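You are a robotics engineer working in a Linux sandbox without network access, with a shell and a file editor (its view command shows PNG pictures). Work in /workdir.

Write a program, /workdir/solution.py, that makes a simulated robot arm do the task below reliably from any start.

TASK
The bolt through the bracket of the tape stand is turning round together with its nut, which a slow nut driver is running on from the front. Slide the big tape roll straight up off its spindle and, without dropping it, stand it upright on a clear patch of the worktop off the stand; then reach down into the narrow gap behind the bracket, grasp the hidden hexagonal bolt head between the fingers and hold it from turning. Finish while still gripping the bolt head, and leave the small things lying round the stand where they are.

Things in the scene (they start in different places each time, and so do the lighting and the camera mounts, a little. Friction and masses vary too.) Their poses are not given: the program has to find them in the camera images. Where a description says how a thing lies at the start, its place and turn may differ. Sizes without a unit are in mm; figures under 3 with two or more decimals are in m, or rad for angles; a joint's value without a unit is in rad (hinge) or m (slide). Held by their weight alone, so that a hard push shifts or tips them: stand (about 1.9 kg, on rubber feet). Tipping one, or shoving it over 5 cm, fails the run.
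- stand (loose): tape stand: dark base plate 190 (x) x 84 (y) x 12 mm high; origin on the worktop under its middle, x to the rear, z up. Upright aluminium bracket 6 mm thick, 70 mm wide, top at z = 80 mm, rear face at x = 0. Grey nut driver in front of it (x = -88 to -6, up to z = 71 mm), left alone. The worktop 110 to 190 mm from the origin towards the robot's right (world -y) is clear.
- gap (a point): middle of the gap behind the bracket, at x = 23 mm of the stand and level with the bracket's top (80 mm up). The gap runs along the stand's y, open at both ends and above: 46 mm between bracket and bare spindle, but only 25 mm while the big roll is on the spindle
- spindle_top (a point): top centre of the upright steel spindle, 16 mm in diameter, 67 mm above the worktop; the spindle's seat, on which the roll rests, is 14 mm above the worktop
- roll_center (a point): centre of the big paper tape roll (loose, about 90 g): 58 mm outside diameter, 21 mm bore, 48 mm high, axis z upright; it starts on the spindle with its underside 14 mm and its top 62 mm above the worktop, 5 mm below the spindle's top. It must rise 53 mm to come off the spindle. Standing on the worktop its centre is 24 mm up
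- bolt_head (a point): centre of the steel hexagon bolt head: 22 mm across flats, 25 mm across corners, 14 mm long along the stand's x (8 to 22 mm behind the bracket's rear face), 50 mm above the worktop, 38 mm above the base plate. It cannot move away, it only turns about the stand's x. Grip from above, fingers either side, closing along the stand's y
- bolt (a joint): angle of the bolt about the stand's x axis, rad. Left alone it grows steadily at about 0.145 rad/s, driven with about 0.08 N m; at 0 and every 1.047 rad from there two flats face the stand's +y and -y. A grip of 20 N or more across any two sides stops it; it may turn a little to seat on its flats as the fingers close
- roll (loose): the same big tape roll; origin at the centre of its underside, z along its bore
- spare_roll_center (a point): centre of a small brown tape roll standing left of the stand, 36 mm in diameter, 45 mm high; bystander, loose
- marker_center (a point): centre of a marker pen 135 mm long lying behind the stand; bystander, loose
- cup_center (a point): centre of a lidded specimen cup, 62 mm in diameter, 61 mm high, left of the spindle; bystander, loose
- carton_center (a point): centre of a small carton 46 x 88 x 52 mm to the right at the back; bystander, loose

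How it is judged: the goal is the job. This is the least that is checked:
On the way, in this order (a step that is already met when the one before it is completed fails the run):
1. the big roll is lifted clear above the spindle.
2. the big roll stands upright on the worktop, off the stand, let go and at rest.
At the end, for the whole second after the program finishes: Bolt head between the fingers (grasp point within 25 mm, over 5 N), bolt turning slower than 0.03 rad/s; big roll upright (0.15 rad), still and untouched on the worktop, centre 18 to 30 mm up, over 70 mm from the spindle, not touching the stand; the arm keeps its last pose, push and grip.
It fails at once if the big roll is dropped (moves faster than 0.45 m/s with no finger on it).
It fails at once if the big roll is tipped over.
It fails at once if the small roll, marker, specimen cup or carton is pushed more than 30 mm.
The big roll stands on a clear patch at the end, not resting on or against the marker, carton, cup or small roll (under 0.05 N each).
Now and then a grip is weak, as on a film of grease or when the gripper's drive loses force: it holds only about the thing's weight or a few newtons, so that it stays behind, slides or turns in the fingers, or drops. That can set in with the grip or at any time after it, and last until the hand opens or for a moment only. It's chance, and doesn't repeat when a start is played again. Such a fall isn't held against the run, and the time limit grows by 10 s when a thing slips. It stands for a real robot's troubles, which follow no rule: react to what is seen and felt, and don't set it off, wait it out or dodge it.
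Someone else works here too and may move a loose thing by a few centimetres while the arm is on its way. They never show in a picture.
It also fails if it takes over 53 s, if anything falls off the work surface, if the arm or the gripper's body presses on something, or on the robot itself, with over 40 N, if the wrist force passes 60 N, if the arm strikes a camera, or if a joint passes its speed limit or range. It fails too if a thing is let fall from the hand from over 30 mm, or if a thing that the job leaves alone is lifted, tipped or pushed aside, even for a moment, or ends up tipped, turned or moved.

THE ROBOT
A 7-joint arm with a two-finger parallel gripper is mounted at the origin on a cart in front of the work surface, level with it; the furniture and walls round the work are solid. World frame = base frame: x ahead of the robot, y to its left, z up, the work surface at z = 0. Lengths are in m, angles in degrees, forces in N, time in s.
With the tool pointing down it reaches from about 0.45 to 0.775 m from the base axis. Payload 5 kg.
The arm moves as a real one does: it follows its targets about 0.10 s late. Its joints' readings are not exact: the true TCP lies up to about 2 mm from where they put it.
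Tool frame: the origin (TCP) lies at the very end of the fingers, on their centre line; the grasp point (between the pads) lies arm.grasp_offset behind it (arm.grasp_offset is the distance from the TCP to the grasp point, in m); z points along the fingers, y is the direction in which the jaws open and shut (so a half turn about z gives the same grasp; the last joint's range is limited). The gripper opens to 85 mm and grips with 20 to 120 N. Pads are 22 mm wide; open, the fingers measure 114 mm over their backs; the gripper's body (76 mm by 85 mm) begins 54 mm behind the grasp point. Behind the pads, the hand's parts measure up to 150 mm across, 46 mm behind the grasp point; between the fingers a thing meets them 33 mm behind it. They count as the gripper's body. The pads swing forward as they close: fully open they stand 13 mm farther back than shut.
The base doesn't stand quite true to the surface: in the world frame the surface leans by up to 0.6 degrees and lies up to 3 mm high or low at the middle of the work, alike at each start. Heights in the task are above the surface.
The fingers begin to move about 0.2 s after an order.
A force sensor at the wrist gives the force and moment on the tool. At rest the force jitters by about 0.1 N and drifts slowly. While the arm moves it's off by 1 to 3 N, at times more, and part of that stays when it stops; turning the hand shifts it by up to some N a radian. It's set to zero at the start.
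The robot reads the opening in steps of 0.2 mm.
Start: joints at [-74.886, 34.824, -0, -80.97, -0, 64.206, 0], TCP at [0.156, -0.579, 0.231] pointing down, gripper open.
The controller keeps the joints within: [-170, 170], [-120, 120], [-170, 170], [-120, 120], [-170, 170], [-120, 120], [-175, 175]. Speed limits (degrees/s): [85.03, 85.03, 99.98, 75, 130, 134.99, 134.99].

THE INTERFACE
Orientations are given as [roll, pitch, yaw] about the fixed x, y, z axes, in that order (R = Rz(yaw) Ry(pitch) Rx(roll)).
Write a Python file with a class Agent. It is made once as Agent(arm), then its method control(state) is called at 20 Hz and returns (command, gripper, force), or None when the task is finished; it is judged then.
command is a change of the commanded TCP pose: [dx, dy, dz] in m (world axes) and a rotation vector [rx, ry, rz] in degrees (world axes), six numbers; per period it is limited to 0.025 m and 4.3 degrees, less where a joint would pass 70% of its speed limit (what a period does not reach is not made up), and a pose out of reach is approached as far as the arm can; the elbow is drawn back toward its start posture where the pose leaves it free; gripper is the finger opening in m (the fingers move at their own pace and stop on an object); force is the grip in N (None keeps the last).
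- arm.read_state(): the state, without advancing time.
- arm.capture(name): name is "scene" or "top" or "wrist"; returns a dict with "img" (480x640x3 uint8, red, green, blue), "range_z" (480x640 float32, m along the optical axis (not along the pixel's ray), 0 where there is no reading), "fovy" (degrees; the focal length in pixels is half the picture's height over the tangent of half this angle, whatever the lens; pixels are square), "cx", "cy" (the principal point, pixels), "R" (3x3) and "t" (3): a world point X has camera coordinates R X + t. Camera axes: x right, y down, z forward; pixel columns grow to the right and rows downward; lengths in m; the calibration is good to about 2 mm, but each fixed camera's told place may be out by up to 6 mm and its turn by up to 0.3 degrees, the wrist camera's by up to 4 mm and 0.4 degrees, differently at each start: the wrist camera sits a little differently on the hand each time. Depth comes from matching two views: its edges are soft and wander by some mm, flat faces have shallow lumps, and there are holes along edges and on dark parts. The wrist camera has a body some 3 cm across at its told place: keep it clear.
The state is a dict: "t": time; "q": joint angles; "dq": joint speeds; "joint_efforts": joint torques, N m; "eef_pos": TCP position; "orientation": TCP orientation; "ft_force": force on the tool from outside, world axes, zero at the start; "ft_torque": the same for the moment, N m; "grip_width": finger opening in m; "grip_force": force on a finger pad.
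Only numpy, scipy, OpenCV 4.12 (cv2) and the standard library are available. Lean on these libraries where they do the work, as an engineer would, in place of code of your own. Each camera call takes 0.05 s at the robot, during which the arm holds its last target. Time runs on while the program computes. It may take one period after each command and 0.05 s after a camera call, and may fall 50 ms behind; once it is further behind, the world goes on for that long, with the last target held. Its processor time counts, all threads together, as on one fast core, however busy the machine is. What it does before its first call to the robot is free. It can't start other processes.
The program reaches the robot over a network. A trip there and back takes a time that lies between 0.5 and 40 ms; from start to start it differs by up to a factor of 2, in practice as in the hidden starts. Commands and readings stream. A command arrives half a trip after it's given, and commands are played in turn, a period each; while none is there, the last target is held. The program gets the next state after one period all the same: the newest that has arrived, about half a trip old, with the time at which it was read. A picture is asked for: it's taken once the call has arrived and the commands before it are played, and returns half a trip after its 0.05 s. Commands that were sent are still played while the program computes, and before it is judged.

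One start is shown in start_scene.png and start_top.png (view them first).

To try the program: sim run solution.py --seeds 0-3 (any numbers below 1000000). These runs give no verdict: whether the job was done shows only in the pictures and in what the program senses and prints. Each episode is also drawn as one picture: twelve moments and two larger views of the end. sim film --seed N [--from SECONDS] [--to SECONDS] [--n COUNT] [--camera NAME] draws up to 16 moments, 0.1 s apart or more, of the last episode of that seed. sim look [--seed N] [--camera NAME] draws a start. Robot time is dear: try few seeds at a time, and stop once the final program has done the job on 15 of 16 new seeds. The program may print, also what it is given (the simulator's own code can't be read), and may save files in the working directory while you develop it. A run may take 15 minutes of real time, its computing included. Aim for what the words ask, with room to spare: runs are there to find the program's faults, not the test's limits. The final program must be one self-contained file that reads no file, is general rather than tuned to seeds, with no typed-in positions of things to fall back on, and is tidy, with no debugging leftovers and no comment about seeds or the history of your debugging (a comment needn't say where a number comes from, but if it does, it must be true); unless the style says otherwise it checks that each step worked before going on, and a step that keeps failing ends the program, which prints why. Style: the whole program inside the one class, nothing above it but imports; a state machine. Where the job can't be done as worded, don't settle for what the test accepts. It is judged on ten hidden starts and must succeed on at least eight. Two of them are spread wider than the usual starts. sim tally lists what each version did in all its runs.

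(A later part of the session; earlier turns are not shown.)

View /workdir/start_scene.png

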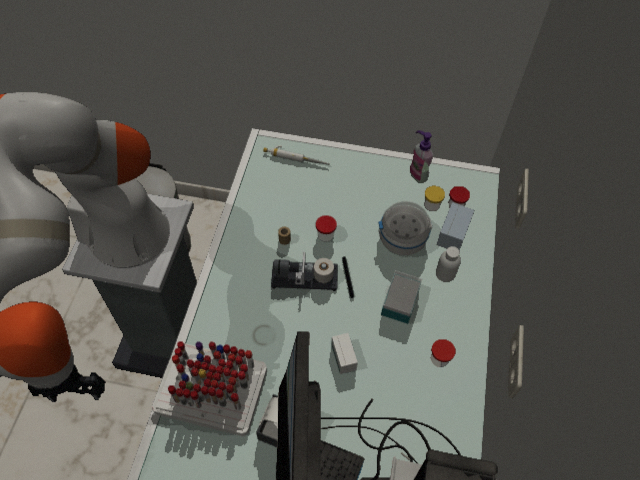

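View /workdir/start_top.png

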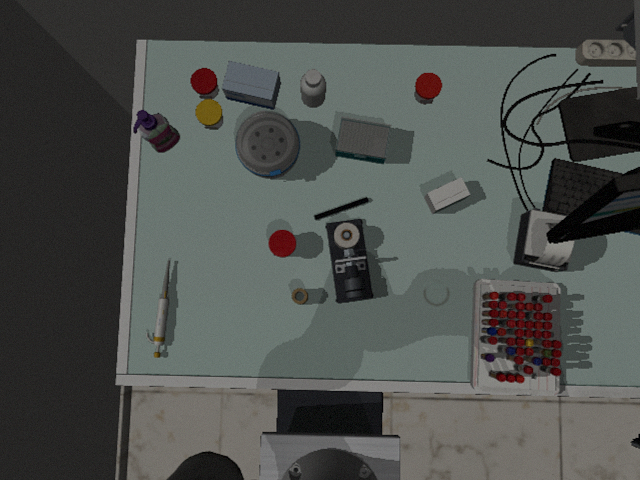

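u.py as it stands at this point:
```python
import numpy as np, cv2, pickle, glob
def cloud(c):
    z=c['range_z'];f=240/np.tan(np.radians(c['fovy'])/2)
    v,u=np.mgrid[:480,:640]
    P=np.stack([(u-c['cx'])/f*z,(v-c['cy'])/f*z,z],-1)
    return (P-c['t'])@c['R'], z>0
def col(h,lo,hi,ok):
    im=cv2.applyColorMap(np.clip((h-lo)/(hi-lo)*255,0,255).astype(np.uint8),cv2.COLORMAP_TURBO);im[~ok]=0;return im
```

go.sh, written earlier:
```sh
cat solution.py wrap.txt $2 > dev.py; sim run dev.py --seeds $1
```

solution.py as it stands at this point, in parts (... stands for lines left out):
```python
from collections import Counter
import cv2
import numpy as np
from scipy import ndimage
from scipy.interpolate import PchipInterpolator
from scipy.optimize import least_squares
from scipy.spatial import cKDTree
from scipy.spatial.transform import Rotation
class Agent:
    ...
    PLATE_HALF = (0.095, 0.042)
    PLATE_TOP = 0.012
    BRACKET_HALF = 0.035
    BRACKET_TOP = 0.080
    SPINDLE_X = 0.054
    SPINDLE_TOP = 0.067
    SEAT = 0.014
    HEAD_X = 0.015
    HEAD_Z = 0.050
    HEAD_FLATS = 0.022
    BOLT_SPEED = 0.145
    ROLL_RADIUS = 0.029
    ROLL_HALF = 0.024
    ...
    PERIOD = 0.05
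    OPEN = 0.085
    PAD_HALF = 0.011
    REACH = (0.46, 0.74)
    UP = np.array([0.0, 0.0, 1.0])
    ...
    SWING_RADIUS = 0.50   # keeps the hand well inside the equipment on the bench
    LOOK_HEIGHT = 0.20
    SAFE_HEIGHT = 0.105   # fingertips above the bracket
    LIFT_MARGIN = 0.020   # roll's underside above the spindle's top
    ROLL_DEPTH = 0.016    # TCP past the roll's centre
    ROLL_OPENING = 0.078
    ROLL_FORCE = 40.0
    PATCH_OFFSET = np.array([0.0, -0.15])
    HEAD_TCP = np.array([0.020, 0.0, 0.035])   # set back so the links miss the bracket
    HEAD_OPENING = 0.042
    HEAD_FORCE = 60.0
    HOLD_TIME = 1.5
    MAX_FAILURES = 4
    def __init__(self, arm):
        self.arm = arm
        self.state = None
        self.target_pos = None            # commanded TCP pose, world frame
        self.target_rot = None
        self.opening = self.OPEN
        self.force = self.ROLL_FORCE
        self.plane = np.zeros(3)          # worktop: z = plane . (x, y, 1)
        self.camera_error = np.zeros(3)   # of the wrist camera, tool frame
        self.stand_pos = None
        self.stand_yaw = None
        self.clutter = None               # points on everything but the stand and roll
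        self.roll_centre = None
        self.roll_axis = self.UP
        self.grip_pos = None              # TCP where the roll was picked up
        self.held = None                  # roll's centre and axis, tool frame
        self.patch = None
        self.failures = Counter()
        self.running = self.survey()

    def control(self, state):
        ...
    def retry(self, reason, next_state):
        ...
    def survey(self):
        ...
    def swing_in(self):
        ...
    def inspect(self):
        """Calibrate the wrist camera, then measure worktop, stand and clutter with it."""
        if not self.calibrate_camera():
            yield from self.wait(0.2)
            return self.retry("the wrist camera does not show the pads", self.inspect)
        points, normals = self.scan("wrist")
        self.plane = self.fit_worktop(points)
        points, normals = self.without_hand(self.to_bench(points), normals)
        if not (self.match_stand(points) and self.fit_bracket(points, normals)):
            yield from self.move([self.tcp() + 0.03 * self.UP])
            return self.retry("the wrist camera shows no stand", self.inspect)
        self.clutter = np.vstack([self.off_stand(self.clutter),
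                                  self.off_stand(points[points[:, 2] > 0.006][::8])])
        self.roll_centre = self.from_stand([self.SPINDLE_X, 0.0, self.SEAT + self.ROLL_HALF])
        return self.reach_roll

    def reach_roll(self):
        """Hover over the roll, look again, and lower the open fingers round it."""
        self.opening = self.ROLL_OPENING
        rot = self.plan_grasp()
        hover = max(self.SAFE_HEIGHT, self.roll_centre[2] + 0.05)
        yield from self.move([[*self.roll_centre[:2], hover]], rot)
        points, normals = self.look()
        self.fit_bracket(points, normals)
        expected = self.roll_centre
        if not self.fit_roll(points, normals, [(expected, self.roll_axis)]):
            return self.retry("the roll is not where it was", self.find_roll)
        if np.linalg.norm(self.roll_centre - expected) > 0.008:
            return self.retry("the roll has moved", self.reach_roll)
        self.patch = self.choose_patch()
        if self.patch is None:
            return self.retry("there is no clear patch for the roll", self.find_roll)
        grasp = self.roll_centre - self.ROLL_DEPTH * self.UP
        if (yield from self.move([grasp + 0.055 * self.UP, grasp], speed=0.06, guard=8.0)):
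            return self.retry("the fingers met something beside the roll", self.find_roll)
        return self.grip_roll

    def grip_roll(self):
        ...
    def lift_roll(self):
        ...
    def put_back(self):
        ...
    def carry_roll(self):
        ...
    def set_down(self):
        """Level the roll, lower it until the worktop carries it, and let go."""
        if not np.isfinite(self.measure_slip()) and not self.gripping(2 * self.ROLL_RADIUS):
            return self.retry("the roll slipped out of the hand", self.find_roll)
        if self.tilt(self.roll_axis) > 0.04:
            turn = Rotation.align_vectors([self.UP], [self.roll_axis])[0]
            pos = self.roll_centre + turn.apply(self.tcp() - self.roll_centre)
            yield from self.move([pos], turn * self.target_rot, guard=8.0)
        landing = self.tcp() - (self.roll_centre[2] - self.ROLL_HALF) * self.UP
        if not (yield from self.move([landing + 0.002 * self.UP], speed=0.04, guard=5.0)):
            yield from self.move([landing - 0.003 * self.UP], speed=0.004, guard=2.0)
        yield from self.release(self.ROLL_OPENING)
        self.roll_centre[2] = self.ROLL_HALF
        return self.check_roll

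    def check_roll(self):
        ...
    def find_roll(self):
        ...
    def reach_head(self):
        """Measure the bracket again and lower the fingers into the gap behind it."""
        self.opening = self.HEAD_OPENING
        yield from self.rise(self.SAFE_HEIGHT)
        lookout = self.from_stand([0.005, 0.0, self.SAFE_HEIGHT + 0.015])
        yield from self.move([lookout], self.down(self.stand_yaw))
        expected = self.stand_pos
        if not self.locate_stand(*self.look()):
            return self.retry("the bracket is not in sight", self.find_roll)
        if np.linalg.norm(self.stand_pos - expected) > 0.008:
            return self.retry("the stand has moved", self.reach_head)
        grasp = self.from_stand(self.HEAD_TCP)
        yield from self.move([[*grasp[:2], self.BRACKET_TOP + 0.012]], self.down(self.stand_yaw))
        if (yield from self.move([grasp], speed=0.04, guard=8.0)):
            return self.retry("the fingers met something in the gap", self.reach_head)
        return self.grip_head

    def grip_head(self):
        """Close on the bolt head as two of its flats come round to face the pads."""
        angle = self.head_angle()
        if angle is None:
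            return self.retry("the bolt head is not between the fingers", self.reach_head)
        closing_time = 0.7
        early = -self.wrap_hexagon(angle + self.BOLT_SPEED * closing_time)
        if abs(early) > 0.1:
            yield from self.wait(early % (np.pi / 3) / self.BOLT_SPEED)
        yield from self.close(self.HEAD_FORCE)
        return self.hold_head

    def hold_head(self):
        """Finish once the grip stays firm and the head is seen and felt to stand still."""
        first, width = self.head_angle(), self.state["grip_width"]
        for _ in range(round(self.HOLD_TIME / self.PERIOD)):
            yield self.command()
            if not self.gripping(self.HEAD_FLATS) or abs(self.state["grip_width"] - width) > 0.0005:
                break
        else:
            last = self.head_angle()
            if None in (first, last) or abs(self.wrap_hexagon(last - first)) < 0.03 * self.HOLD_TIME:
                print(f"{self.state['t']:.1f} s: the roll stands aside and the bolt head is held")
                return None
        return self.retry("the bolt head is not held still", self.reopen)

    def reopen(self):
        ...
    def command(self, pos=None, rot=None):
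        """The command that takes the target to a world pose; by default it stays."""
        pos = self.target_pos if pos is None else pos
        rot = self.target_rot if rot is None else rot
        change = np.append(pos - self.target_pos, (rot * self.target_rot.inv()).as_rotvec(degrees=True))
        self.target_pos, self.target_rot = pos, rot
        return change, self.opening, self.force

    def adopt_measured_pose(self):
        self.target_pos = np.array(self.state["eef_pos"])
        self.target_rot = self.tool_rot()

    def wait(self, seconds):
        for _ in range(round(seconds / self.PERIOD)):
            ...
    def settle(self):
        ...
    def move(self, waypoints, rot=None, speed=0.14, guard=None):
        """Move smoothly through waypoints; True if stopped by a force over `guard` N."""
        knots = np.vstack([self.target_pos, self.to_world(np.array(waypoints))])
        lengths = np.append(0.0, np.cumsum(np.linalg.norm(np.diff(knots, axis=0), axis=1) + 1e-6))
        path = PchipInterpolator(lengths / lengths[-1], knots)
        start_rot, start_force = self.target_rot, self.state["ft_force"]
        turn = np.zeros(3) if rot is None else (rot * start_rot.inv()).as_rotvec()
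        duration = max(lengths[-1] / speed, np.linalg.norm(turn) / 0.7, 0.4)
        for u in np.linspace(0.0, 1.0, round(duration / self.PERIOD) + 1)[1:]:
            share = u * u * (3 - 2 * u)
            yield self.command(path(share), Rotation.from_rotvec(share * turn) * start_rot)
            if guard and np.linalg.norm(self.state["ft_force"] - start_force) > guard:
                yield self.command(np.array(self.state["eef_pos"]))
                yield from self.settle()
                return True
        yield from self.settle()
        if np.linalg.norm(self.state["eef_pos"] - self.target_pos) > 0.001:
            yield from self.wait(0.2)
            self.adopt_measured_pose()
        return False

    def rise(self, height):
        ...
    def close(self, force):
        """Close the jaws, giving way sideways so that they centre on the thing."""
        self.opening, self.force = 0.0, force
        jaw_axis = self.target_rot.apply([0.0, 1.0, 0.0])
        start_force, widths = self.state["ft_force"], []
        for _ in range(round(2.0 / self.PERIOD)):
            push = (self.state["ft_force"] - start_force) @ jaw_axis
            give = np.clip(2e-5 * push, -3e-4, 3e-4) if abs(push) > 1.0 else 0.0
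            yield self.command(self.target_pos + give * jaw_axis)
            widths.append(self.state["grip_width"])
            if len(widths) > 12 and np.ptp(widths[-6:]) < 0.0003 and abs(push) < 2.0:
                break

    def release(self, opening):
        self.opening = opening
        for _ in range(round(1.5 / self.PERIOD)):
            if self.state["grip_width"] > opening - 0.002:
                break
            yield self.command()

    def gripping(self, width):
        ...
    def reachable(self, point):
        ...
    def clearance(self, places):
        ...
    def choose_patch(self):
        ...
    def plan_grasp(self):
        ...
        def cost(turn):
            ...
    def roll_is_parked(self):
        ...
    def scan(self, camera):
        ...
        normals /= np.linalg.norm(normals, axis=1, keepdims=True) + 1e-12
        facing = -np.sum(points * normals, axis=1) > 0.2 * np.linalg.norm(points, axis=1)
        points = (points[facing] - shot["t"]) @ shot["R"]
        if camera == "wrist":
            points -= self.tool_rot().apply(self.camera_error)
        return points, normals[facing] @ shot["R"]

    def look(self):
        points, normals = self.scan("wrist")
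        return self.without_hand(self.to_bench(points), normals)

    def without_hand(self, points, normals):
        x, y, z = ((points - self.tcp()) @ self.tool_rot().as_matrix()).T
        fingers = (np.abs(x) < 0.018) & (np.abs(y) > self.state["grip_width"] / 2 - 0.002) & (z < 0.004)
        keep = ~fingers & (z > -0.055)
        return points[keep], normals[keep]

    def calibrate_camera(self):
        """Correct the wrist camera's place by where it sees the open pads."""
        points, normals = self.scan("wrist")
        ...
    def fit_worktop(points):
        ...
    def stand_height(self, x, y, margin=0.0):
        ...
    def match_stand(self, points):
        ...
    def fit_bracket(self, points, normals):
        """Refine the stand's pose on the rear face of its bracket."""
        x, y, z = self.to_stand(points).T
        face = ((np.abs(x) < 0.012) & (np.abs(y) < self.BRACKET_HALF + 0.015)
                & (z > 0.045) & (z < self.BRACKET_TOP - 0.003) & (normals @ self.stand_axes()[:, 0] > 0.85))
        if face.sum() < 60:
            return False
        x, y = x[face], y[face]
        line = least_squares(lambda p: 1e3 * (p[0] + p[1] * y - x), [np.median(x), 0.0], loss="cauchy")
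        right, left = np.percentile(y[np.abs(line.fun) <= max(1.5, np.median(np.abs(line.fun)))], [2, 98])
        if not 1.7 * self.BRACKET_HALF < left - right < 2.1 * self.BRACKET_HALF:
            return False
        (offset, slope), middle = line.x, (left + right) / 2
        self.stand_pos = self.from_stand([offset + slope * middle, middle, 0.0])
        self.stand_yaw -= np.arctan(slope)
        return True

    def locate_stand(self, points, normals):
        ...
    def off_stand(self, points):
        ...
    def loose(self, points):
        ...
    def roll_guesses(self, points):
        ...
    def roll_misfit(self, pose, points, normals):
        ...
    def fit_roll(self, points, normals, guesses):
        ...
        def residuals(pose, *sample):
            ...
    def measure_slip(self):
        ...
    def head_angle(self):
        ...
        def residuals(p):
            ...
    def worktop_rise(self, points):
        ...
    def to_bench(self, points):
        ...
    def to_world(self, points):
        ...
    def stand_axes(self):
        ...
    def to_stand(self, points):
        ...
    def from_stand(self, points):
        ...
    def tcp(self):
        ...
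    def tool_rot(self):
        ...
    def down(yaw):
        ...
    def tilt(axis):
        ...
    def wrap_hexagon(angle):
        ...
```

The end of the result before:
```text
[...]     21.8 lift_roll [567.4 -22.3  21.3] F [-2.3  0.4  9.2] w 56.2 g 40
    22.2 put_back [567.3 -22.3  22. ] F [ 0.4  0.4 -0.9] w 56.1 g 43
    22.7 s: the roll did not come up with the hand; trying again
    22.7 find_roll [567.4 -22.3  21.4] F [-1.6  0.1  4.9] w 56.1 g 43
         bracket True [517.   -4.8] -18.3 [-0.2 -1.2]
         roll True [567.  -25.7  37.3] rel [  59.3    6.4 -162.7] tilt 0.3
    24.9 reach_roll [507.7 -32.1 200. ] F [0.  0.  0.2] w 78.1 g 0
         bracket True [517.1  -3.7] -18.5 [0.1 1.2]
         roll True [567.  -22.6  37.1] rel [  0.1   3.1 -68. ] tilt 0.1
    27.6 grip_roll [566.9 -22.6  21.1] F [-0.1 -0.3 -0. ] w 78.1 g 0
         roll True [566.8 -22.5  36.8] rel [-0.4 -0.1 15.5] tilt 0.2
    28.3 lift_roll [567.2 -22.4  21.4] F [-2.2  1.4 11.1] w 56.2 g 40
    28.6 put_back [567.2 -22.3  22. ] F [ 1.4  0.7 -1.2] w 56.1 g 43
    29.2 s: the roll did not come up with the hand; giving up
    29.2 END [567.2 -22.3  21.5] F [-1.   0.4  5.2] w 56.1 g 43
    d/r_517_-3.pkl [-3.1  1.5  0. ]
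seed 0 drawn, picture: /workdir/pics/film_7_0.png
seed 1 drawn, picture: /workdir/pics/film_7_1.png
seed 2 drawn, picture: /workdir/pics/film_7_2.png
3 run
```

```bash
cd /workdir; python3 - <<'E'
s=open('solution.py').read()
a=s.index('        """Close the jaws');b=s.index('    def release')
s=s[:a]+'''        """Close the jaws, giving way to the wrist force so that they centre on the thing."""
        self.opening, self.force = 0.0, force
        widths = []
        for _ in range(round(2.0 / self.PERIOD)):
            yield self.give_way()
            widths.append(self.state["grip_width"])
            if len(widths) > 12 and np.ptp(widths[-6:]) < 0.0003 and np.linalg.norm(self.push()) < 3.0:
                break

'''+s[b:]
s=s.replace('''    def adopt_measured_pose''','''    def push(self):
        return self.state["ft_force"] - self.free_force

    def give_way(self):
        """The command that lets the hand yield to any push beyond the sensor's error."""
        excess = self.push() - np.clip(self.push(), -1.0, 1.0)
        return self.command(self.target_pos + np.clip(6e-6 * excess, -3e-4, 3e-4))

    def adopt_measured_pose''')
s=s.replace('start_rot, start_force = self.target_rot, self.state["ft_force"]','start_rot = self.target_rot')
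s=s.replace('np.linalg.norm(self.state["ft_force"] - start_force) > guard','np.linalg.norm(self.push()) > guard')
s=s.replace('''        self.plane = np.zeros(3)   ''','''        self.free_force = np.zeros(3)     # wrist reading with nothing touched
        self.plane = np.zeros(3)   ''')
s=s.replace('''        grasp = self.roll_centre - self.ROLL_DEPTH * self.UP
''','''        grasp = self.roll_centre - self.ROLL_DEPTH * self.UP
        self.free_force = self.state["ft_force"]
''')
s=s.replace('''        if not (yield from self.move([landing + 0.002 * self.UP], speed=0.04, guard=5.0)):
''','''        self.free_force = self.state["ft_force"]
        if not (yield from self.move([landing + 0.002 * self.UP], speed=0.04, guard=5.0)):
''')
s=s.replace('''        if (yield from self.move([grasp], speed=0.04''','''        self.free_force = self.state["ft_force"]
        if (yield from self.move([grasp], speed=0.04''')
open('solution.py','w').write(s)
open('soldbg.py','w').write(s.replace("        if not 1.7 *","        print('ext %.1f n %d'%((left-right)*1e3,len(y)),end=' ')\n        if not 1.7 *").replace("        if face.sum() < 60","        print(face.sum(),end=' ')\n        if face.sum() < 60"))
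E
cat > rp.py <<'E'
from u import *
np.set_printoptions(precision=2,suppress=True,linewidth=200)
class Arm:
    def capture(s,n):return s.c
def shots(f,Agent):
    for n,c,st,name,kv in pickle.load(open(f,'rb'))[0]:
        arm=Arm();arm.c=c;A=Agent(arm);A.state=st;A.__dict__.update(kv);yield n,name,A,c
E
cat > a.py <<'E'
from rp import *;from soldbg import Agent
for f in glob.glob('d/r_*'):
    for n,name,A,c in shots(f,Agent):
        if name in('inspect','find_roll','reach_roll'):print(A.fit_bracket(*A.look()),name)
E
python3 a.py
```

```text
310 ext 61.4 n 310 True inspect
311 ext 61.7 n 311 True inspect
938 ext 63.3 n 938 True reach_roll
232 ext 59.6 n 232 True find_roll
929 ext 63.3 n 929 True reach_roll
227 ext 61.2 n 227 True find_roll
932 ext 62.6 n 932 True reach_roll
231 ext 61.1 n 231 True find_roll
942 ext 62.8 n 942 True reach_roll
295 ext 59.9 n 295 True inspect
310 ext 61.5 n 310 True inspect
954 ext 63.3 n 954 True reach_roll
238 ext 62.4 n 238 True find_roll
955 ext 63.0 n 955 True reach_roll
230 ext 60.2 n 230 True find_roll
965 ext 63.1 n 965 True reach_roll
218 ext 59.3 n 218 False find_roll
934 ext 62.3 n 934 True reach_roll
312 ext 62.9 n 312 True inspect
321 ext 62.2 n 321 True inspect
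952 ext 62.6 n 952 True reach_roll
231 ext 60.7 n 231 True find_roll
923 ext 62.4 n 923 True reach_roll
235 ext 61.7 n 235 True find_roll
950 ext 63.2 n 950 True reach_roll
221 ext 61.9 n 221 True find_roll
926 ext 62.7 n 926 True reach_roll
```

```bash
cd /workdir; sed -i 's/if not 1.7 \* self.BRACKET_HALF/if not 1.55 * self.BRACKET_HALF/' solution.py; rm d/r_*; sh go.sh 0-2
```

```text
seed 0: ran (26.65 s, 0.29 s of it while the program computed)
  peaks (forces smoothed over 0.04 s; joint_speed as a share of its limit): {'wrist_N': 14.54, 'joint_speed': 0.43}
  printed:
    0.0 survey [ 156.5 -579.2  231.3] F [0. 0. 0.] w 85.5 g 0
    0.1 swing_in [ 156.4 -579.2  228.4] F [-0. -0. -0.] w 85.5 g 0
         bracket True [501.5 -74.3] -22.0 [ 0.1 -1.1]
    3.3 reach_roll [529.5 -83.4 204. ] F [-0.6 -0.2 -0.2] w 84.9 g 0
         bracket True [501.1 -73.7] -21.6 [-0.3  0.5]
         roll True [551.6 -93.3  37. ] rel [  0.1   1.2 -68. ] tilt 0.2
    7.0 grip_roll [551.6 -93.3  21. ] F [-0.4  0.1  0.2] w 78.1 g 0
         roll True [551.2 -93.   36.8] rel [-0.3  0.3 15.4] tilt 0.1
    7.8 lift_roll [551.5 -93.3  21.4] F [-1.   0.3  2.4] w 57.0 g 42
         roll True [551.2 -92.9  61.7] rel [-0.3  0.4 15.4] tilt 0.2
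         roll True [551.3 -93.  110.8] rel [-0.3  0.2 15.4] tilt 0.1
    9.8 carry_roll [551.5 -93.3  95.5] F [-0.4 -0.1 -0.5] w 56.8 g 43
         roll True [ 501.  -223.6   49. ] rel [-0.2  0.3 15.4] tilt 0.2
    11.2 set_down [ 501.3 -223.9   33.6] F [-1.   0.  -1.2] w 56.8 g 43
    13.4 check_roll [ 501.2 -223.9    6.9] F [-0.7  0.1  0.4] w 76.6 g 0
         roll True [ 500.9 -224.3   22.6] rel [ -0.4  -0.4 -82.3] tilt 0.3
    14.3 reach_head [ 501.3 -223.9  104.9] F [-0.7 -0.1 -0.1] w 78.1 g 0
         bracket True [501.2 -73.5] -21.6 [0.1 0.2]
         hex t=17.90 0.233
    17.9 grip_head [519.8 -80.8  35. ] F [-0.8  0.5 -0.1] w 42.0 g 0
         hex t=23.75 -0.019
    23.8 hold_head [519.7 -81.1  35.3] F [-1.9 -2.2  1.5] w 20.4 g 59
         hex t=25.30 -0.041
    25.3 s: the roll stands aside and the bolt head is held
    25.3 END [519.7 -81.1  35.3] F [-1.4 -1.8  1.2] w 20.4 g 59
    d/r_501_-73.pkl [-2.1  2.4  0. ]
seed 1: ran (24.12 s, 0.31 s of it while the program computed)
  peaks (forces smoothed over 0.04 s; joint_speed as a share of its limit): {'wrist_N': 12.34, 'joint_speed': 0.44}
  printed:
    0.0 survey [ 156.4 -579.2  231.3] F [0. 0. 0.] w 85.5 g 0
    0.1 swing_in [ 156.5 -579.2  231.8] F [-0.   0.   0.1] w 85.5 g 0
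         bracket True [519.6 140.3] 21.2 [-0.9  1.4]
    4.2 reach_roll [542.2 157.5 203.5] F [ 0.4  1.  -0.4] w 84.9 g 0
         bracket True [519.4 140.4] 20.8 [-0.2  0.2]
         roll True [569.2 159.   37.1] rel [ -0.7  -0.8 -67.9] tilt 0.0
    7.8 grip_roll [569.2 159.   21.1] F [-0.1  0.6  0.4] w 78.1 g 0
         roll True [569.4 159.1  36.9] rel [ 0.2  0.1 15.3] tilt 0.0
    8.7 lift_roll [569.2 159.   21.6] F [-0.6  0.4  2.6] w 57.5 g 42
         roll True [569.5 159.   61.8] rel [ 0.3 -0.  15.3] tilt 0.2
         roll True [569.4 159.2 111. ] rel [ 0.2  0.2 15.3] tilt 0.1
    11.0 carry_roll [569.2 159.   95.7] F [ 0.4  0.7 -1.2] w 57.5 g 43
         roll True [519.3  -9.4  49. ] rel [ 0.1  0.3 15.3] tilt 0.1
    12.6 set_down [519.2  -9.8  33.8] F [ 0.2  1.  -0.5] w 57.5 g 43
    14.9 check_roll [519.2  -9.8   6.6] F [0.  1.1 0.2] w 77.0 g 0
         roll True [519.2 -10.5  22.2] rel [ -0.1  -0.7 -82.7] tilt 0.1
    15.8 reach_head [519.3  -9.8 104.9] F [ 0.1  1.  -0.4] w 78.1 g 0
         bracket True [519.  140.6] 20.7 [-0.4  0.1]
         hex t=19.43 -0.244
    19.4 grip_head [537.7 147.6  35.1] F [ 0.7  0.7 -0.1] w 42.0 g 0
         hex t=21.18 -0.07
    21.2 hold_head [537.7 147.7  35.2] F [-0.7  1.4  2.8] w 20.5 g 59
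         hex t=22.73 -0.035
    22.7 s: the roll stands aside and the bolt head is held
    22.7 END [537.7 147.7  35.3] F [-0.4  1.3  2.4] w 20.5 g 59
    d/r_518_140.pkl [-1.6 -1.6  0. ]
seed 2: ran (22.25 s, 0.28 s of it while the program computed)
  peaks (forces smoothed over 0.04 s; joint_speed as a share of its limit): {'wrist_N': 10.1, 'joint_speed': 0.44}
  printed:
    0.0 survey [ 156.5 -579.2  231.3] F [0. 0. 0.] w 85.5 g 0
    0.1 swing_in [ 156.4 -579.2  231.7] F [ 0.   0.1 -0.1] w 85.5 g 0
         bracket True [517.3  -4.2] -18.2 [-2.3  0.8]
    3.5 reach_roll [550.3 -10.7 205.1] F [ 0.2 -0.5  0.1] w 84.9 g 0
         bracket True [517.3  -3. ] -18.4 [0.  1.2]
         roll True [568.  -20.9  37.1] rel [ -0.6   0.2 -67.9] tilt 0.1
    7.2 grip_roll [568.  -20.9  21.1] F [ 0.2 -0.1  0.1] w 78.1 g 0
         roll True [567.4 -20.9  36.9] rel [-0.6 -0.1 15.5] tilt 0.0
    8.1 lift_roll [568.  -20.9  21.4] F [-0.7  0.1  3.1] w 56.2 g 42
         roll True [567.3 -21.1  61.9] rel [-0.7 -0.2 15.5] tilt 0.2
         roll True [567.4 -21.  110.9] rel [-0.6 -0.1 15.5] tilt 0.1
    10.1 carry_roll [568.  -20.9  95.4] F [ 0.3 -0.2 -1. ] w 56.2 g 43
         roll True [ 517.2 -152.9   49. ] rel [-0.6 -0.1 15.5] tilt 0.2
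    11.4 set_down [ 517.8 -152.8   33.5] F [-0.1 -0.4 -1.2] w 56.2 g 43
    13.9 check_roll [ 517.8 -152.8    5.8] F [ 0.1 -0.2 -0. ] w 76.0 g 0
         roll True [ 517.1 -153.7   21.6] rel [ -0.7  -0.8 -83.4] tilt 0.1
    14.8 reach_head [ 517.8 -152.9  104.9] F [-0.2 -0.1 -0.4] w 78.1 g 0
         bracket True [517.   -3.5] -18.3 [-0.3 -0.5]
         hex t=18.40 -0.046
    18.4 grip_head [535.9  -9.8  35. ] F [0.1 0.4 0.2] w 42.0 g 0
         hex t=19.35 0.042
    19.4 hold_head [536.1  -9.5  35.3] F [0.4 1.5 1.7] w 20.5 g 59
         hex t=20.90 0.038
    20.9 s: the roll stands aside and the bolt head is held
    20.9 END [536.1  -9.5  35.3] F [0.4 1.2 1.5] w 20.5 g 59
    d/r_517_-3.pkl [-3.   1.5  0. ]
seed 0 drawn, picture: /workdir/pics/film_10_0.png
seed 1 drawn, picture: /workdir/pics/film_10_1.png
seed 2 drawn, picture: /workdir/pics/film_10_2.png
3 run
```

View /workdir/pics/film_10_0.png

```bash
cd /workdir; cat > tr.py <<'E'
from u import *;import sys
np.set_printoptions(precision=1,suppress=True,linewidth=200)
for n,st,tp in pickle.load(open(sys.argv[1],'rb'))[1]:
    if float(sys.argv[2])<st['t']<float(sys.argv[3]):print('%.2f'%st['t'],n,st['eef_pos']*1e3,(tp-st['eef_pos'])*1e3,st['ft_force'],'%.1f %.1f'%(st['grip_width']*1e3,st['grip_force']))
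E
python3 tr.py d/r_517_-3.pkl 11.9 14; python3 tr.py d/r_517_-3.pkl 18.3 21
cat > a.py <<'E'
from rp import *;from solution import Agent
r=[]
for f in glob.glob('d/r_*'):
    for n,name,A,c in shots(f,Agent):
        if n=='wrist':
            p=A.look()[0];p=p[abs(p[:,2])<.006];print(name,np.percentile(p[:,2],[10,50,90])*1e3)
    P,ok=cloud(c);r.append(np.vstack([c['img'][...,::-1],col(P[...,2],.04,.07,ok)]))
cv2.imwrite('o1.png',np.hstack(r))
E
python3 a.py
```

View /workdir/o1.png

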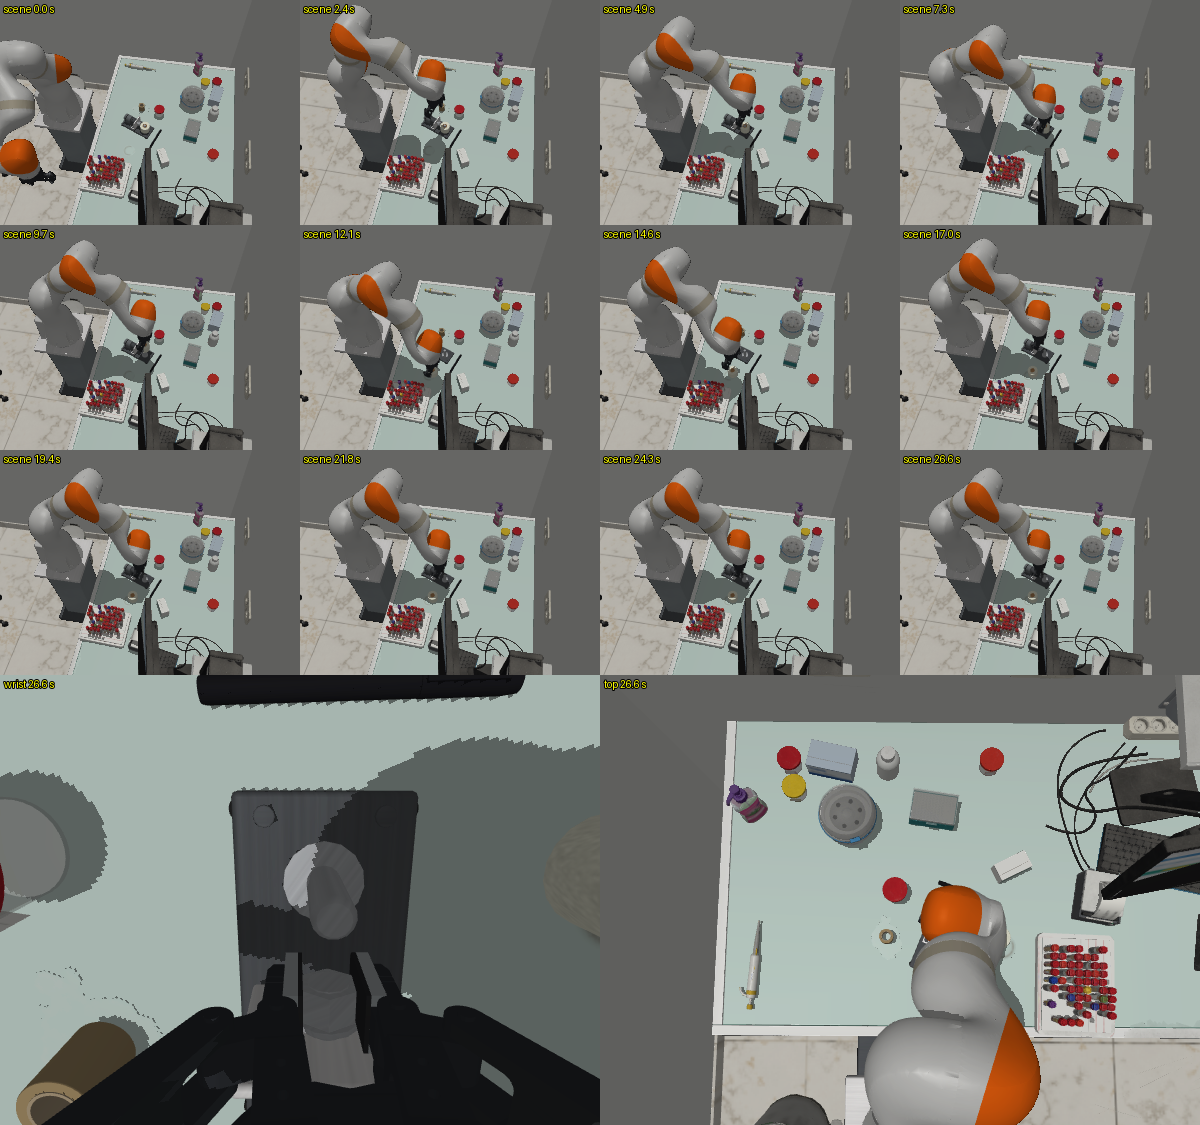

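```text
11.94 set_down [ 517.8 -152.8   17.1] [ 0.  -0.  -6.1] [ 0.6 -0.4 -0.7] 56.2 42.6
11.99 set_down [ 517.8 -152.8   14.6] [ 0.1 -0.  -4.1] [-0.2 -0.1 -0.8] 56.2 42.6
12.04 set_down [ 517.7 -152.8   12.6] [ 0.1 -0.  -2.1] [ 0.2 -0.1 -2. ] 56.2 42.6
12.09 set_down [ 517.7 -152.8   11.4] [ 0.2 -0.  -0.8] [-0.1  0.1 -2. ] 56.2 42.6
12.14 set_down [ 517.7 -152.8   10.8] [ 0.1 -0.  -0.2] [ 0.1  0.2 -2. ] 56.2 42.6
12.19 set_down [ 517.7 -152.8   10.6] [ 0.1 -0.  -0.1] [ 0.1  0.1 -1.4] 56.2 42.6
12.24 set_down [ 517.8 -152.8   10.5] [ 0.1  0.  -0.1] [ 0.3 -0.1 -1.5] 56.2 42.6
12.29 set_down [ 517.7 -152.8   10.5] [ 0.1  0.  -0.2] [ 0.1  0.  -1.6] 56.2 42.6
12.34 set_down [ 517.8 -152.8   10.4] [ 0.1  0.  -0.3] [ 0.2 -0.  -1.4] 56.2 42.6
12.39 set_down [ 517.8 -152.8   10.4] [ 0.1  0.  -0.4] [ 0.1  0.  -1.2] 56.2 42.6
12.44 set_down [ 517.8 -152.8   10.3] [ 0.1  0.  -0.5] [ 0.3 -0.1 -1.4] 56.2 42.6
12.49 set_down [ 517.8 -152.8   10.1] [ 0.  -0.  -0.5] [ 0.2 -0.5 -1.4] 56.2 42.6
12.54 set_down [ 517.8 -152.8    9.9] [ 0.1 -0.  -0.6] [ 0.1 -0.1 -1.3] 56.2 42.6
12.59 set_down [ 517.8 -152.8    9.7] [ 0.1 -0.  -0.7] [-0.  -0.4 -1.5] 56.2 42.6
12.64 set_down [ 517.8 -152.8    9.5] [ 0.1  0.  -0.7] [-0.2 -0.4 -0.9] 56.2 42.6
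12.69 set_down [ 517.8 -152.8    9.2] [ 0.1  0.  -0.8] [-0.  -0.4 -0.8] 56.2 42.6
12.74 set_down [ 517.8 -152.8    9. ] [ 0.   0.  -0.8] [ 0.2 -0.1 -1. ] 56.2 42.6
12.79 set_down [ 517.8 -152.8    8.7] [ 0.1  0.  -0.8] [ 0.   0.1 -1.1] 56.2 42.6
12.84 set_down [ 517.8 -152.8    8.4] [ 0.  -0.  -0.8] [ 0.2  0.3 -0.9] 56.2 42.6
12.89 set_down [ 517.8 -152.8    8.1] [ 0.1 -0.  -0.8] [-0.3  0.4 -1. ] 56.2 42.6
12.94 set_down [ 517.8 -152.8    7.8] [ 0.1  0.  -0.8] [-0.1 -0.3 -0.8] 56.2 42.6
12.99 set_down [ 517.8 -152.8    7.5] [ 0.1 -0.  -0.8] [ 0.1 -0.3 -1. ] 56.2 42.6
13.04 set_down [ 517.8 -152.8    7.2] [ 0.1  0.  -0.7] [ 0.  -0.  -1.1] 56.2 42.6
13.09 set_down [ 517.8 -152.8    7. ] [ 0.1 -0.  -0.7] [ 0.1  0.1 -1.1] 56.2 42.6
13.14 set_down [ 517.8 -152.8    6.7] [ 0.1  0.  -0.6] [ 0.1 -0.1 -0.9] 56.2 42.6
13.19 set_down [ 517.8 -152.8    6.4] [ 0.  -0.  -0.6] [ 0.  -0.5 -1.3] 56.2 42.6
13.24 set_down [ 517.8 -152.8    6.2] [ 0.1  0.  -0.5] [-0.2 -0.1 -1.3] 56.2 42.6
13.29 set_down [ 517.8 -152.8    6. ] [ 0.1 -0.  -0.4] [ 0.   0.2 -0.9] 56.2 42.6
13.34 set_down [ 517.8 -152.8    5.8] [ 0.1 -0.  -0.3] [ 0.4 -0.5  0.7] 56.2 42.7
13.39 set_down [ 517.8 -152.8    5.8] [0. 0. 0.] [-1.5  0.4  7.2] 56.2 43.2
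13.44 set_down [ 517.8 -152.8    5.8] [0. 0. 0.] [-2.1  0.4  8.4] 56.2 43.3
13.49 set_down [ 517.8 -152.8    5.8] [ 0. -0. -0.] [-1.2  0.3  4. ] 56.2 43.1
13.54 set_down [ 517.8 -152.8    5.8] [ 0.1 -0.  -0. ] [-1.2  0.3  2.8] 56.2 43.0
13.59 set_down [ 517.8 -152.8    5.8] [ 0. -0. -0.] [-1.2  0.1  2.4] 56.2 42.9
13.64 set_down [ 517.8 -152.8    5.8] [ 0.  0. -0.] [-0.8  0.3  2.3] 56.2 42.9
13.69 set_down [ 517.8 -152.8    5.8] [ 0.1  0.  -0. ] [-0.9  0.2  2.4] 56.2 42.9
13.74 set_down [ 517.8 -152.8    5.8] [ 0.1  0.  -0. ] [-0.9  0.3  2.2] 56.2 42.9
13.79 set_down [ 517.8 -152.8    5.8] [ 0.1 -0.  -0. ] [-0.9 -0.   2.2] 56.2 42.9
13.84 set_down [ 517.8 -152.9    5.8] [ 0.  0. -0.] [-0.1 -0.2  0.2] 62.0 0.0
13.89 set_down [ 517.8 -152.9    5.8] [ 0.  0. -0.] [-0.1 -0.4  0.1] 69.2 0.0
13.94 check_roll [ 517.8 -152.8    5.8] [0.  0.  1.4] [ 0.1 -0.2 -0. ] 76.0 0.0
13.99 check_roll [ 517.8 -152.8    5.8] [ 0.1 -0.   5.4] [-0.1 -0.2 -0.3] 77.9 0.0
18.35 reach_head [535.9  -9.8  34.4] [ 0.1  0.  -0.1] [0.3 0.1 0.1] 42.0 0.0
18.40 grip_head [535.9  -9.8  34.2] [ 0.1  0.  -0. ] [0.1 0.4 0.2] 42.0 0.0
18.50 grip_head [536.   -9.8  34.2] [ 0.  0. -0.] [-0.1  0.6  0.2] 42.0 0.0
18.55 grip_head [536.   -9.8  34.2] [ 0. -0.  0.] [-0.2  0.5  0.2] 42.0 0.0
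18.60 grip_head [536.   -9.8  34.2] [-0.  0. -0.] [0.  0.4 0.1] 42.0 0.0
18.65 grip_head [536.   -9.8  34.2] [ 0.  0. -0.] [0.  0.4 0.4] 42.0 0.0
18.70 grip_head [536.   -9.8  34.2] [ 0.  0. -0.] [-0.   0.1  0.2] 36.1 0.0
18.75 grip_head [536.   -9.8  34.3] [-0. -0. -0.] [0.  0.1 0.2] 28.7 0.0
18.80 grip_head [536.1  -9.6  34.3] [-0.1 -0.1  0. ] [ 4.  10.7  8.8] 21.5 24.4
18.85 grip_head [536.1  -9.6  34.4] [-0.1 -0.1 -0.1] [-0.6  2.8  8.1] 20.5 58.5
18.90 grip_head [536.1  -9.5  34.4] [-0.1 -0.1 -0.1] [-0.6  2.7  7. ] 20.5 58.4
18.95 grip_head [536.1  -9.5  34.5] [-0.1 -0.1 -0.1] [-0.5  2.7  6.2] 20.5 58.4
19.00 grip_head [536.1  -9.5  34.5] [-0.1 -0.1 -0.1] [-0.6  2.3  5.3] 20.5 58.4
19.05 grip_head [536.1  -9.6  34.5] [-0.1 -0.1 -0.1] [-0.3  2.2  4.4] 20.5 58.4
19.10 grip_head [536.1  -9.6  34.5] [-0.1 -0.1 -0. ] [-0.2  2.1  3.8] 20.5 58.4
19.15 grip_head [536.1  -9.5  34.5] [-0.1 -0.1 -0. ] [-0.   1.9  3.3] 20.5 58.5
19.20 grip_head [536.1  -9.5  34.5] [-0.1 -0.1 -0.1] [0.1 1.9 2.9] 20.5 58.5
19.25 grip_head [536.1  -9.5  34.5] [-0.1 -0.1 -0. ] [0.2 1.9 2.4] 20.5 58.5
19.30 grip_head [536.1  -9.5  34.5] [-0.1 -0.1 -0. ] [0.5 1.7 2. ] 20.5 58.5
19.35 hold_head [536.1  -9.5  34.5] [-0.  -0.1 -0. ] [0.4 1.5 1.7] 20.5 58.5
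19.45 hold_head [536.1  -9.5  34.5] [-0.1 -0.1 -0. ] [0.7 1.5 1.5] 20.5 58.5
19.50 hold_head [536.1  -9.5  34.5] [-0.1 -0.1 -0. ] [0.6 1.4 1.4] 20.5 58.5
19.55 hold_head [536.1  -9.5  34.6] [-0.1 -0.1 -0.1] [0.4 1.4 1.5] 20.5 58.5
19.60 hold_head [536.1  -9.5  34.6] [-0.1 -0.1 -0.1] [0.5 1.6 1.5] 20.5 58.5
19.65 hold_head [536.1  -9.5  34.6] [-0.1 -0.1 -0.1] [0.6 1.5 1.3] 20.5 58.5
19.70 hold_head [536.1  -9.5  34.5] [-0.1 -0.1 -0. ] [0.6 1.4 1.3] 20.5 58.5
19.75 hold_head [536.1  -9.5  34.6] [-0.1 -0.1 -0.1] [0.4 1.4 1.5] 20.5 58.5
19.80 hold_head [536.1  -9.5  34.5] [-0.1 -0.1 -0. ] [0.4 1.5 1.5] 20.5 58.5
19.85 hold_head [536.1  -9.6  34.5] [-0.1 -0.  -0.1] [0.5 1.3 1.4] 20.5 58.5
19.90 hold_head [536.1  -9.5  34.6] [-0.1 -0.1 -0.1] [0.5 1.5 1.3] 20.5 58.5
19.95 hold_head [536.1  -9.5  34.6] [-0.1 -0.1 -0.1] [0.7 1.4 1.4] 20.5 58.5
20.00 hold_head [536.1  -9.5  34.5] [-0.1 -0.1 -0. ] [0.6 1.5 1.3] 20.5 58.5
20.05 hold_head [536.1  -9.5  34.6] [-0.1 -0.1 -0.1] [0.5 1.3 1.5] 20.5 58.5
20.10 hold_head [536.1  -9.6  34.6] [-0.1 -0.1 -0.1] [0.5 1.5 1.3] 20.5 58.5
20.15 hold_head [536.1  -9.5  34.6] [-0.1 -0.1 -0.1] [0.6 1.5 1.3] 20.5 58.5
20.20 hold_head [536.1  -9.5  34.6] [-0.1 -0.1 -0.1] [0.5 1.5 1.4] 20.5 58.5
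20.25 hold_head [536.1  -9.5  34.5] [-0.1 -0.1 -0.1] [0.6 1.5 1.6] 20.5 58.5
20.30 hold_head [536.1  -9.5  34.5] [-0.1 -0.1 -0.1] [0.4 1.4 1.4] 20.5 58.5
20.35 hold_head [536.1  -9.6  34.6] [-0.1 -0.1 -0.1] [0.4 1.4 1.4] 20.5 58.5
20.40 hold_head [536.1  -9.5  34.5] [-0.1 -0.1 -0.1] [0.5 1.5 1.5] 20.5 58.5
20.45 hold_head [536.1  -9.5  34.5] [-0.  -0.1 -0. ] [0.4 1.5 1.4] 20.5 58.5
20.50 hold_head [536.1  -9.5  34.5] [-0.1 -0.1 -0. ] [0.5 1.4 1.3] 20.5 58.5
20.55 hold_head [536.1  -9.5  34.5] [-0.  -0.1 -0. ] [0.4 1.3 1.3] 20.5 58.5
20.60 hold_head [536.1  -9.5  34.5] [-0.1 -0.1 -0.1] [0.4 1.4 1.4] 20.5 58.5
20.65 hold_head [536.1  -9.6  34.5] [-0.1 -0.1 -0.1] [0.4 1.4 1.3] 20.5 58.5
20.70 hold_head [536.1  -9.6  34.5] [-0.1 -0.1 -0.1] [0.5 1.5 1.4] 20.5 58.5
20.75 hold_head [536.1  -9.5  34.6] [-0.1 -0.1 -0.1] [0.4 1.5 1.3] 20.5 58.5
20.80 hold_head [536.1  -9.6  34.5] [-0.1 -0.1 -0. ] [0.5 1.3 1.5] 20.5 58.5
20.85 hold_head [536.1  -9.5  34.6] [-0.1 -0.1 -0.1] [0.5 1.4 1.4] 20.5 58.5
20.90 END [536.1  -9.5  34.5] [-0.1 -0.1 -0. ] [0.4 1.2 1.5] 20.5 58.5
inspect [-5.59 -3.79 -2.22]
inspect [-5.58 -3.81 -2.19]
reach_roll [-0.76 -0.46 -0.14]
grip_roll [-0.95 -0.7  -0.43]
lift_roll [-0.87 -0.61 -0.33]
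lift_roll [-0.76 -0.48 -0.17]
set_down [-2.22 -1.93 -1.52]
check_roll [-2.04 -1.68 -1.15]
reach_head [-0.43 -0.12  0.25]
grip_head [-0.74 -0.47 -0.15]
hold_head [-0.75 -0.48 -0.16]
hold_head [-0.74 -0.48 -0.15]
inspect [-4.71 -3.93 -3.3 ]
inspect [-4.7  -3.93 -3.31]
reach_roll [-0.77 -0.46 -0.08]
grip_roll [-1.02 -0.76 -0.47]
lift_roll [-0.93 -0.66 -0.34]
lift_roll [-0.78 -0.49 -0.09]
set_down [-1.13 -0.86 -0.53]
check_roll [-0.94 -0.58 -0.08]
reach_head [-0.55 -0.22  0.19]
grip_head [-0.88 -0.6  -0.24]
hold_head [-0.88 -0.6  -0.24]
hold_head [-0.88 -0.6  -0.24]
inspect [-5.3  -3.31 -1.64]
inspect [-5.29 -3.28 -1.64]
reach_roll [-0.68 -0.39 -0.05]
grip_roll [-0.91 -0.67 -0.4 ]
lift_roll [-0.83 -0.57 -0.3 ]
lift_roll [-0.7  -0.41 -0.1 ]
set_down [-1.61 -1.32 -0.65]
check_roll [-1.41 -1.02 -0.46]
reach_head [-0.59 -0.27  0.11]
grip_head [-0.83 -0.57 -0.27]
hold_head [-0.84 -0.58 -0.27]
hold_head [-0.84 -0.57 -0.27]
```

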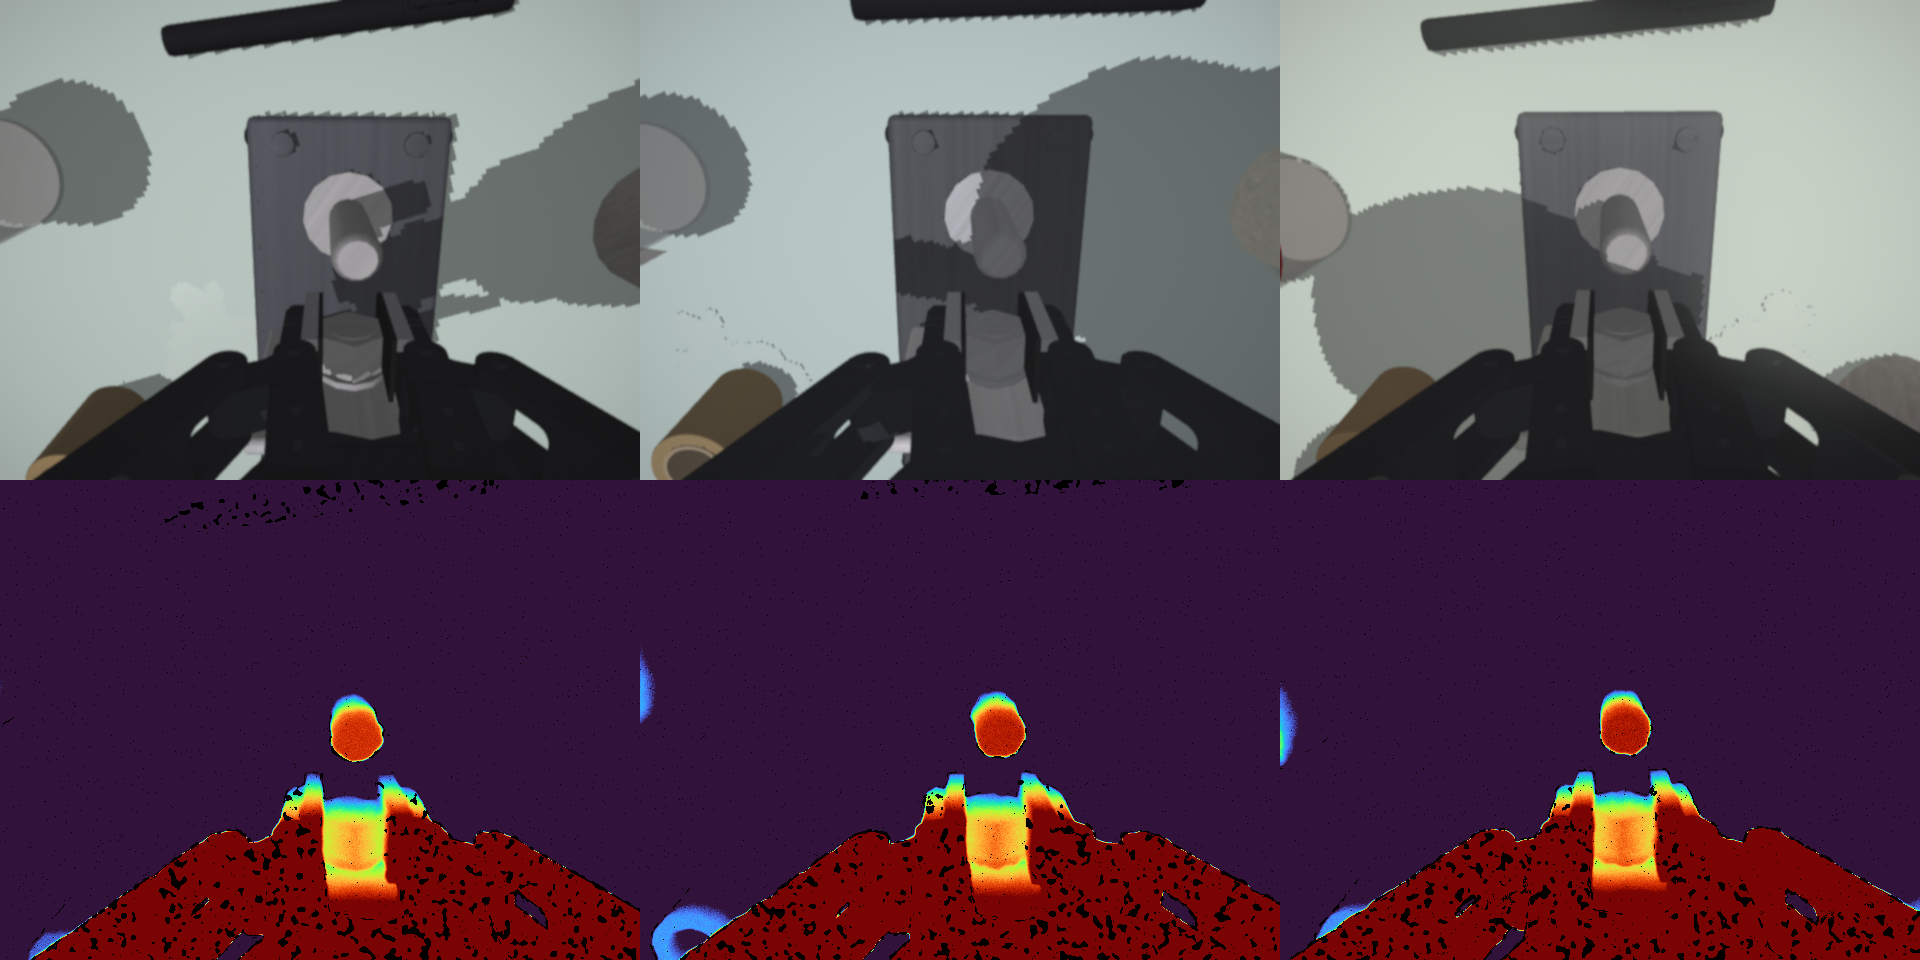

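```bash
cd /workdir; python3 - <<'E'
s=open('solution.py').read()
s=s.replace('''    def look(self):
        points, normals = self.scan("wrist")
''','''    def look(self):
        """Points and normals from the wrist camera, with heights from the worktop in view."""
        points, normals = self.scan("wrist")
        heights = self.to_bench(points)[:, 2]
        worktop = heights[np.abs(heights) < 0.005]
        if len(worktop) > 1000:
            self.plane = self.plane + np.median(worktop) * self.UP
''')
s=s.replace("landing - 0.003 * self.UP], speed=0.004","landing - 0.005 * self.UP], speed=0.003")
s=s.replace('''            if None in (first, last) or abs(self.wrap_hexagon(last - first)) < 0.03 * self.HOLD_TIME:
''','''            turned = 0.0 if None in (first, last) else abs(self.wrap_hexagon(last - first))
            if turned < 0.5 * self.BOLT_SPEED * self.HOLD_TIME:
''').replace("closing_time = 0.7","closing_time = 0.4")
open('solution.py','w').write(s)
E
sh go.sh 3-10 > l1.txt; grep -E "^seed.*(ran|:.*\()|peaks| s: |END|pkl|False|Error|rror" l1.txt; grep bracket l1.txt
```

```text
seed 3: ran (24.89 s, 0.33 s of it while the program computed)
  peaks (forces smoothed over 0.04 s; joint_speed as a share of its limit): {'wrist_N': 11.42, 'joint_speed': 0.43}
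    23.5 s: the roll stands aside and the bolt head is held
    23.5 END [539.1  62.2  35.4] F [-0.6  1.5  1.4] w 20.5 g 59
    d/r_519_60.pkl [0.2 1.3 0. ]
seed 4: ran (27.73 s, 0.27 s of it while the program computed)
  peaks (forces smoothed over 0.04 s; joint_speed as a share of its limit): {'wrist_N': 9.87, 'joint_speed': 0.45}
    26.3 s: the roll stands aside and the bolt head is held
    26.3 END [547.1 -11.1  35.6] F [1.  1.2 2. ] w 20.5 g 59
    d/r_528_-4.pkl [0.7 1.  0. ]
seed 5: ran (26.4 s, 0.33 s of it while the program computed)
  peaks (forces smoothed over 0.04 s; joint_speed as a share of its limit): {'wrist_N': 16.53, 'joint_speed': 0.45}
    25.0 s: the roll stands aside and the bolt head is held
    25.0 END [447.9 118.7  35.5] F [0.4 0.3 1.6] w 20.5 g 59
    d/r_428_122.pkl [2.6 2.  0. ]
seed 6: ran (32.9 s, 0.18 s of it while the program computed)
  peaks (forces smoothed over 0.04 s; joint_speed as a share of its limit): {'wrist_N': 16.09, 'joint_speed': 0.44}
    9.5 s: no firm grip on the roll; trying again
    31.5 s: the roll stands aside and the bolt head is held
    31.5 END [449.1  12.4  35.4] F [-1.2  0.6  2.2] w 20.4 g 59
    d/r_429_13.pkl [-0.2  2.3  0. ]
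seed 7: ran (23.73 s, 0.27 s of it while the program computed)
  peaks (forces smoothed over 0.04 s; joint_speed as a share of its limit): {'wrist_N': 13.13, 'joint_speed': 0.45}
    22.4 s: the roll stands aside and the bolt head is held
    22.4 END [576.3 138.5  35.2] F [-0.5  1.4  2.3] w 20.5 g 59
    d/r_556_142.pkl [-0.2 -0.1  0. ]
seed 8: ran (24.02 s, 0.27 s of it while the program computed)
  peaks (forces smoothed over 0.04 s; joint_speed as a share of its limit): {'wrist_N': 11.29, 'joint_speed': 0.45}
    22.7 s: the roll stands aside and the bolt head is held
    22.7 END [537.6 150.4  35.6] F [0.1 1.5 1.4] w 20.5 g 59
    d/r_518_145.pkl [-0.9 -0.4  0. ]
seed 9: ran (25.05 s, 0.23 s of it while the program computed)
  peaks (forces smoothed over 0.04 s; joint_speed as a share of its limit): {'wrist_N': 10.46, 'joint_speed': 0.43}
    23.7 s: the roll stands aside and the bolt head is held
    23.7 END [600.9  16.1  35.4] F [-1.   2.1  1.2] w 20.5 g 59
    d/r_581_11.pkl [-0.3  2.6  0. ]
seed 10: ran (27.47 s, 0.31 s of it while the program computed)
  peaks (forces smoothed over 0.04 s; joint_speed as a share of its limit): {'wrist_N': 9.17, 'joint_speed': 0.45}
    26.1 s: the roll stands aside and the bolt head is held
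    26.1 END [545.2  39.   35.2] F [-0.3  1.   2.6] w 20.7 g 58
    d/r_525_44.pkl [-2.8 -1.3  0. ]
         bracket True [519.8  60.4] 3.0 [-2.9  1.3]
         bracket True [519.2  60.4] 4.0 [-0.6  0.1]
         bracket True [519.2  60.6] 3.8 [0.  0.2]
         bracket True [528.5  -4.9] -18.9 [-1.2 -0. ]
         bracket True [528.2  -4.8] -18.8 [-0.3  0.1]
         bracket True [528.   -4.8] -18.9 [-0.1 -0.1]
         bracket True [428.4 121.5] -10.3 [-1.  -0.3]
         bracket True [428.  122.6] -9.7 [-0.4  1.1]
         bracket True [428.2 122.1] -10.2 [ 0.2 -0.5]
         bracket True [429.6  13. ] -5.1 [0.4 1.1]
         bracket True [429.1  13.5] -5.7 [-0.6  0.5]
         bracket True [429.1  13.7] -5.2 [0.  0.3]
         bracket True [429.2  14. ] -4.6 [0.1 0.2]
         bracket True [556.9 142.3] -12.0 [-2.3  1.9]
         bracket True [556.4 142.6] -12.4 [-0.5  0.3]
         bracket True [556.7 142.4] -11.9 [ 0.3 -0.2]
         bracket True [518.9 144.9] 13.2 [-0.3  0.4]
         bracket True [518.4 145.7] 13.2 [-0.5  0.8]
         bracket True [518.2 145.6] 13.5 [-0.2 -0.1]
         bracket True [582.5  10.8] 13.1 [0.1 0.6]
         bracket True [581.3  11.7] 13.5 [-1.2  1. ]
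         bracket True [581.5  11.3] 12.8 [ 0.2 -0.5]
         bracket True [526.9  44.2] -16.8 [-1.1 -1.3]
         bracket True [525.7  44.1] -15.9 [-1.2 -0.1]
         bracket True [525.9  44. ] -15.3 [ 0.2 -0. ]
```

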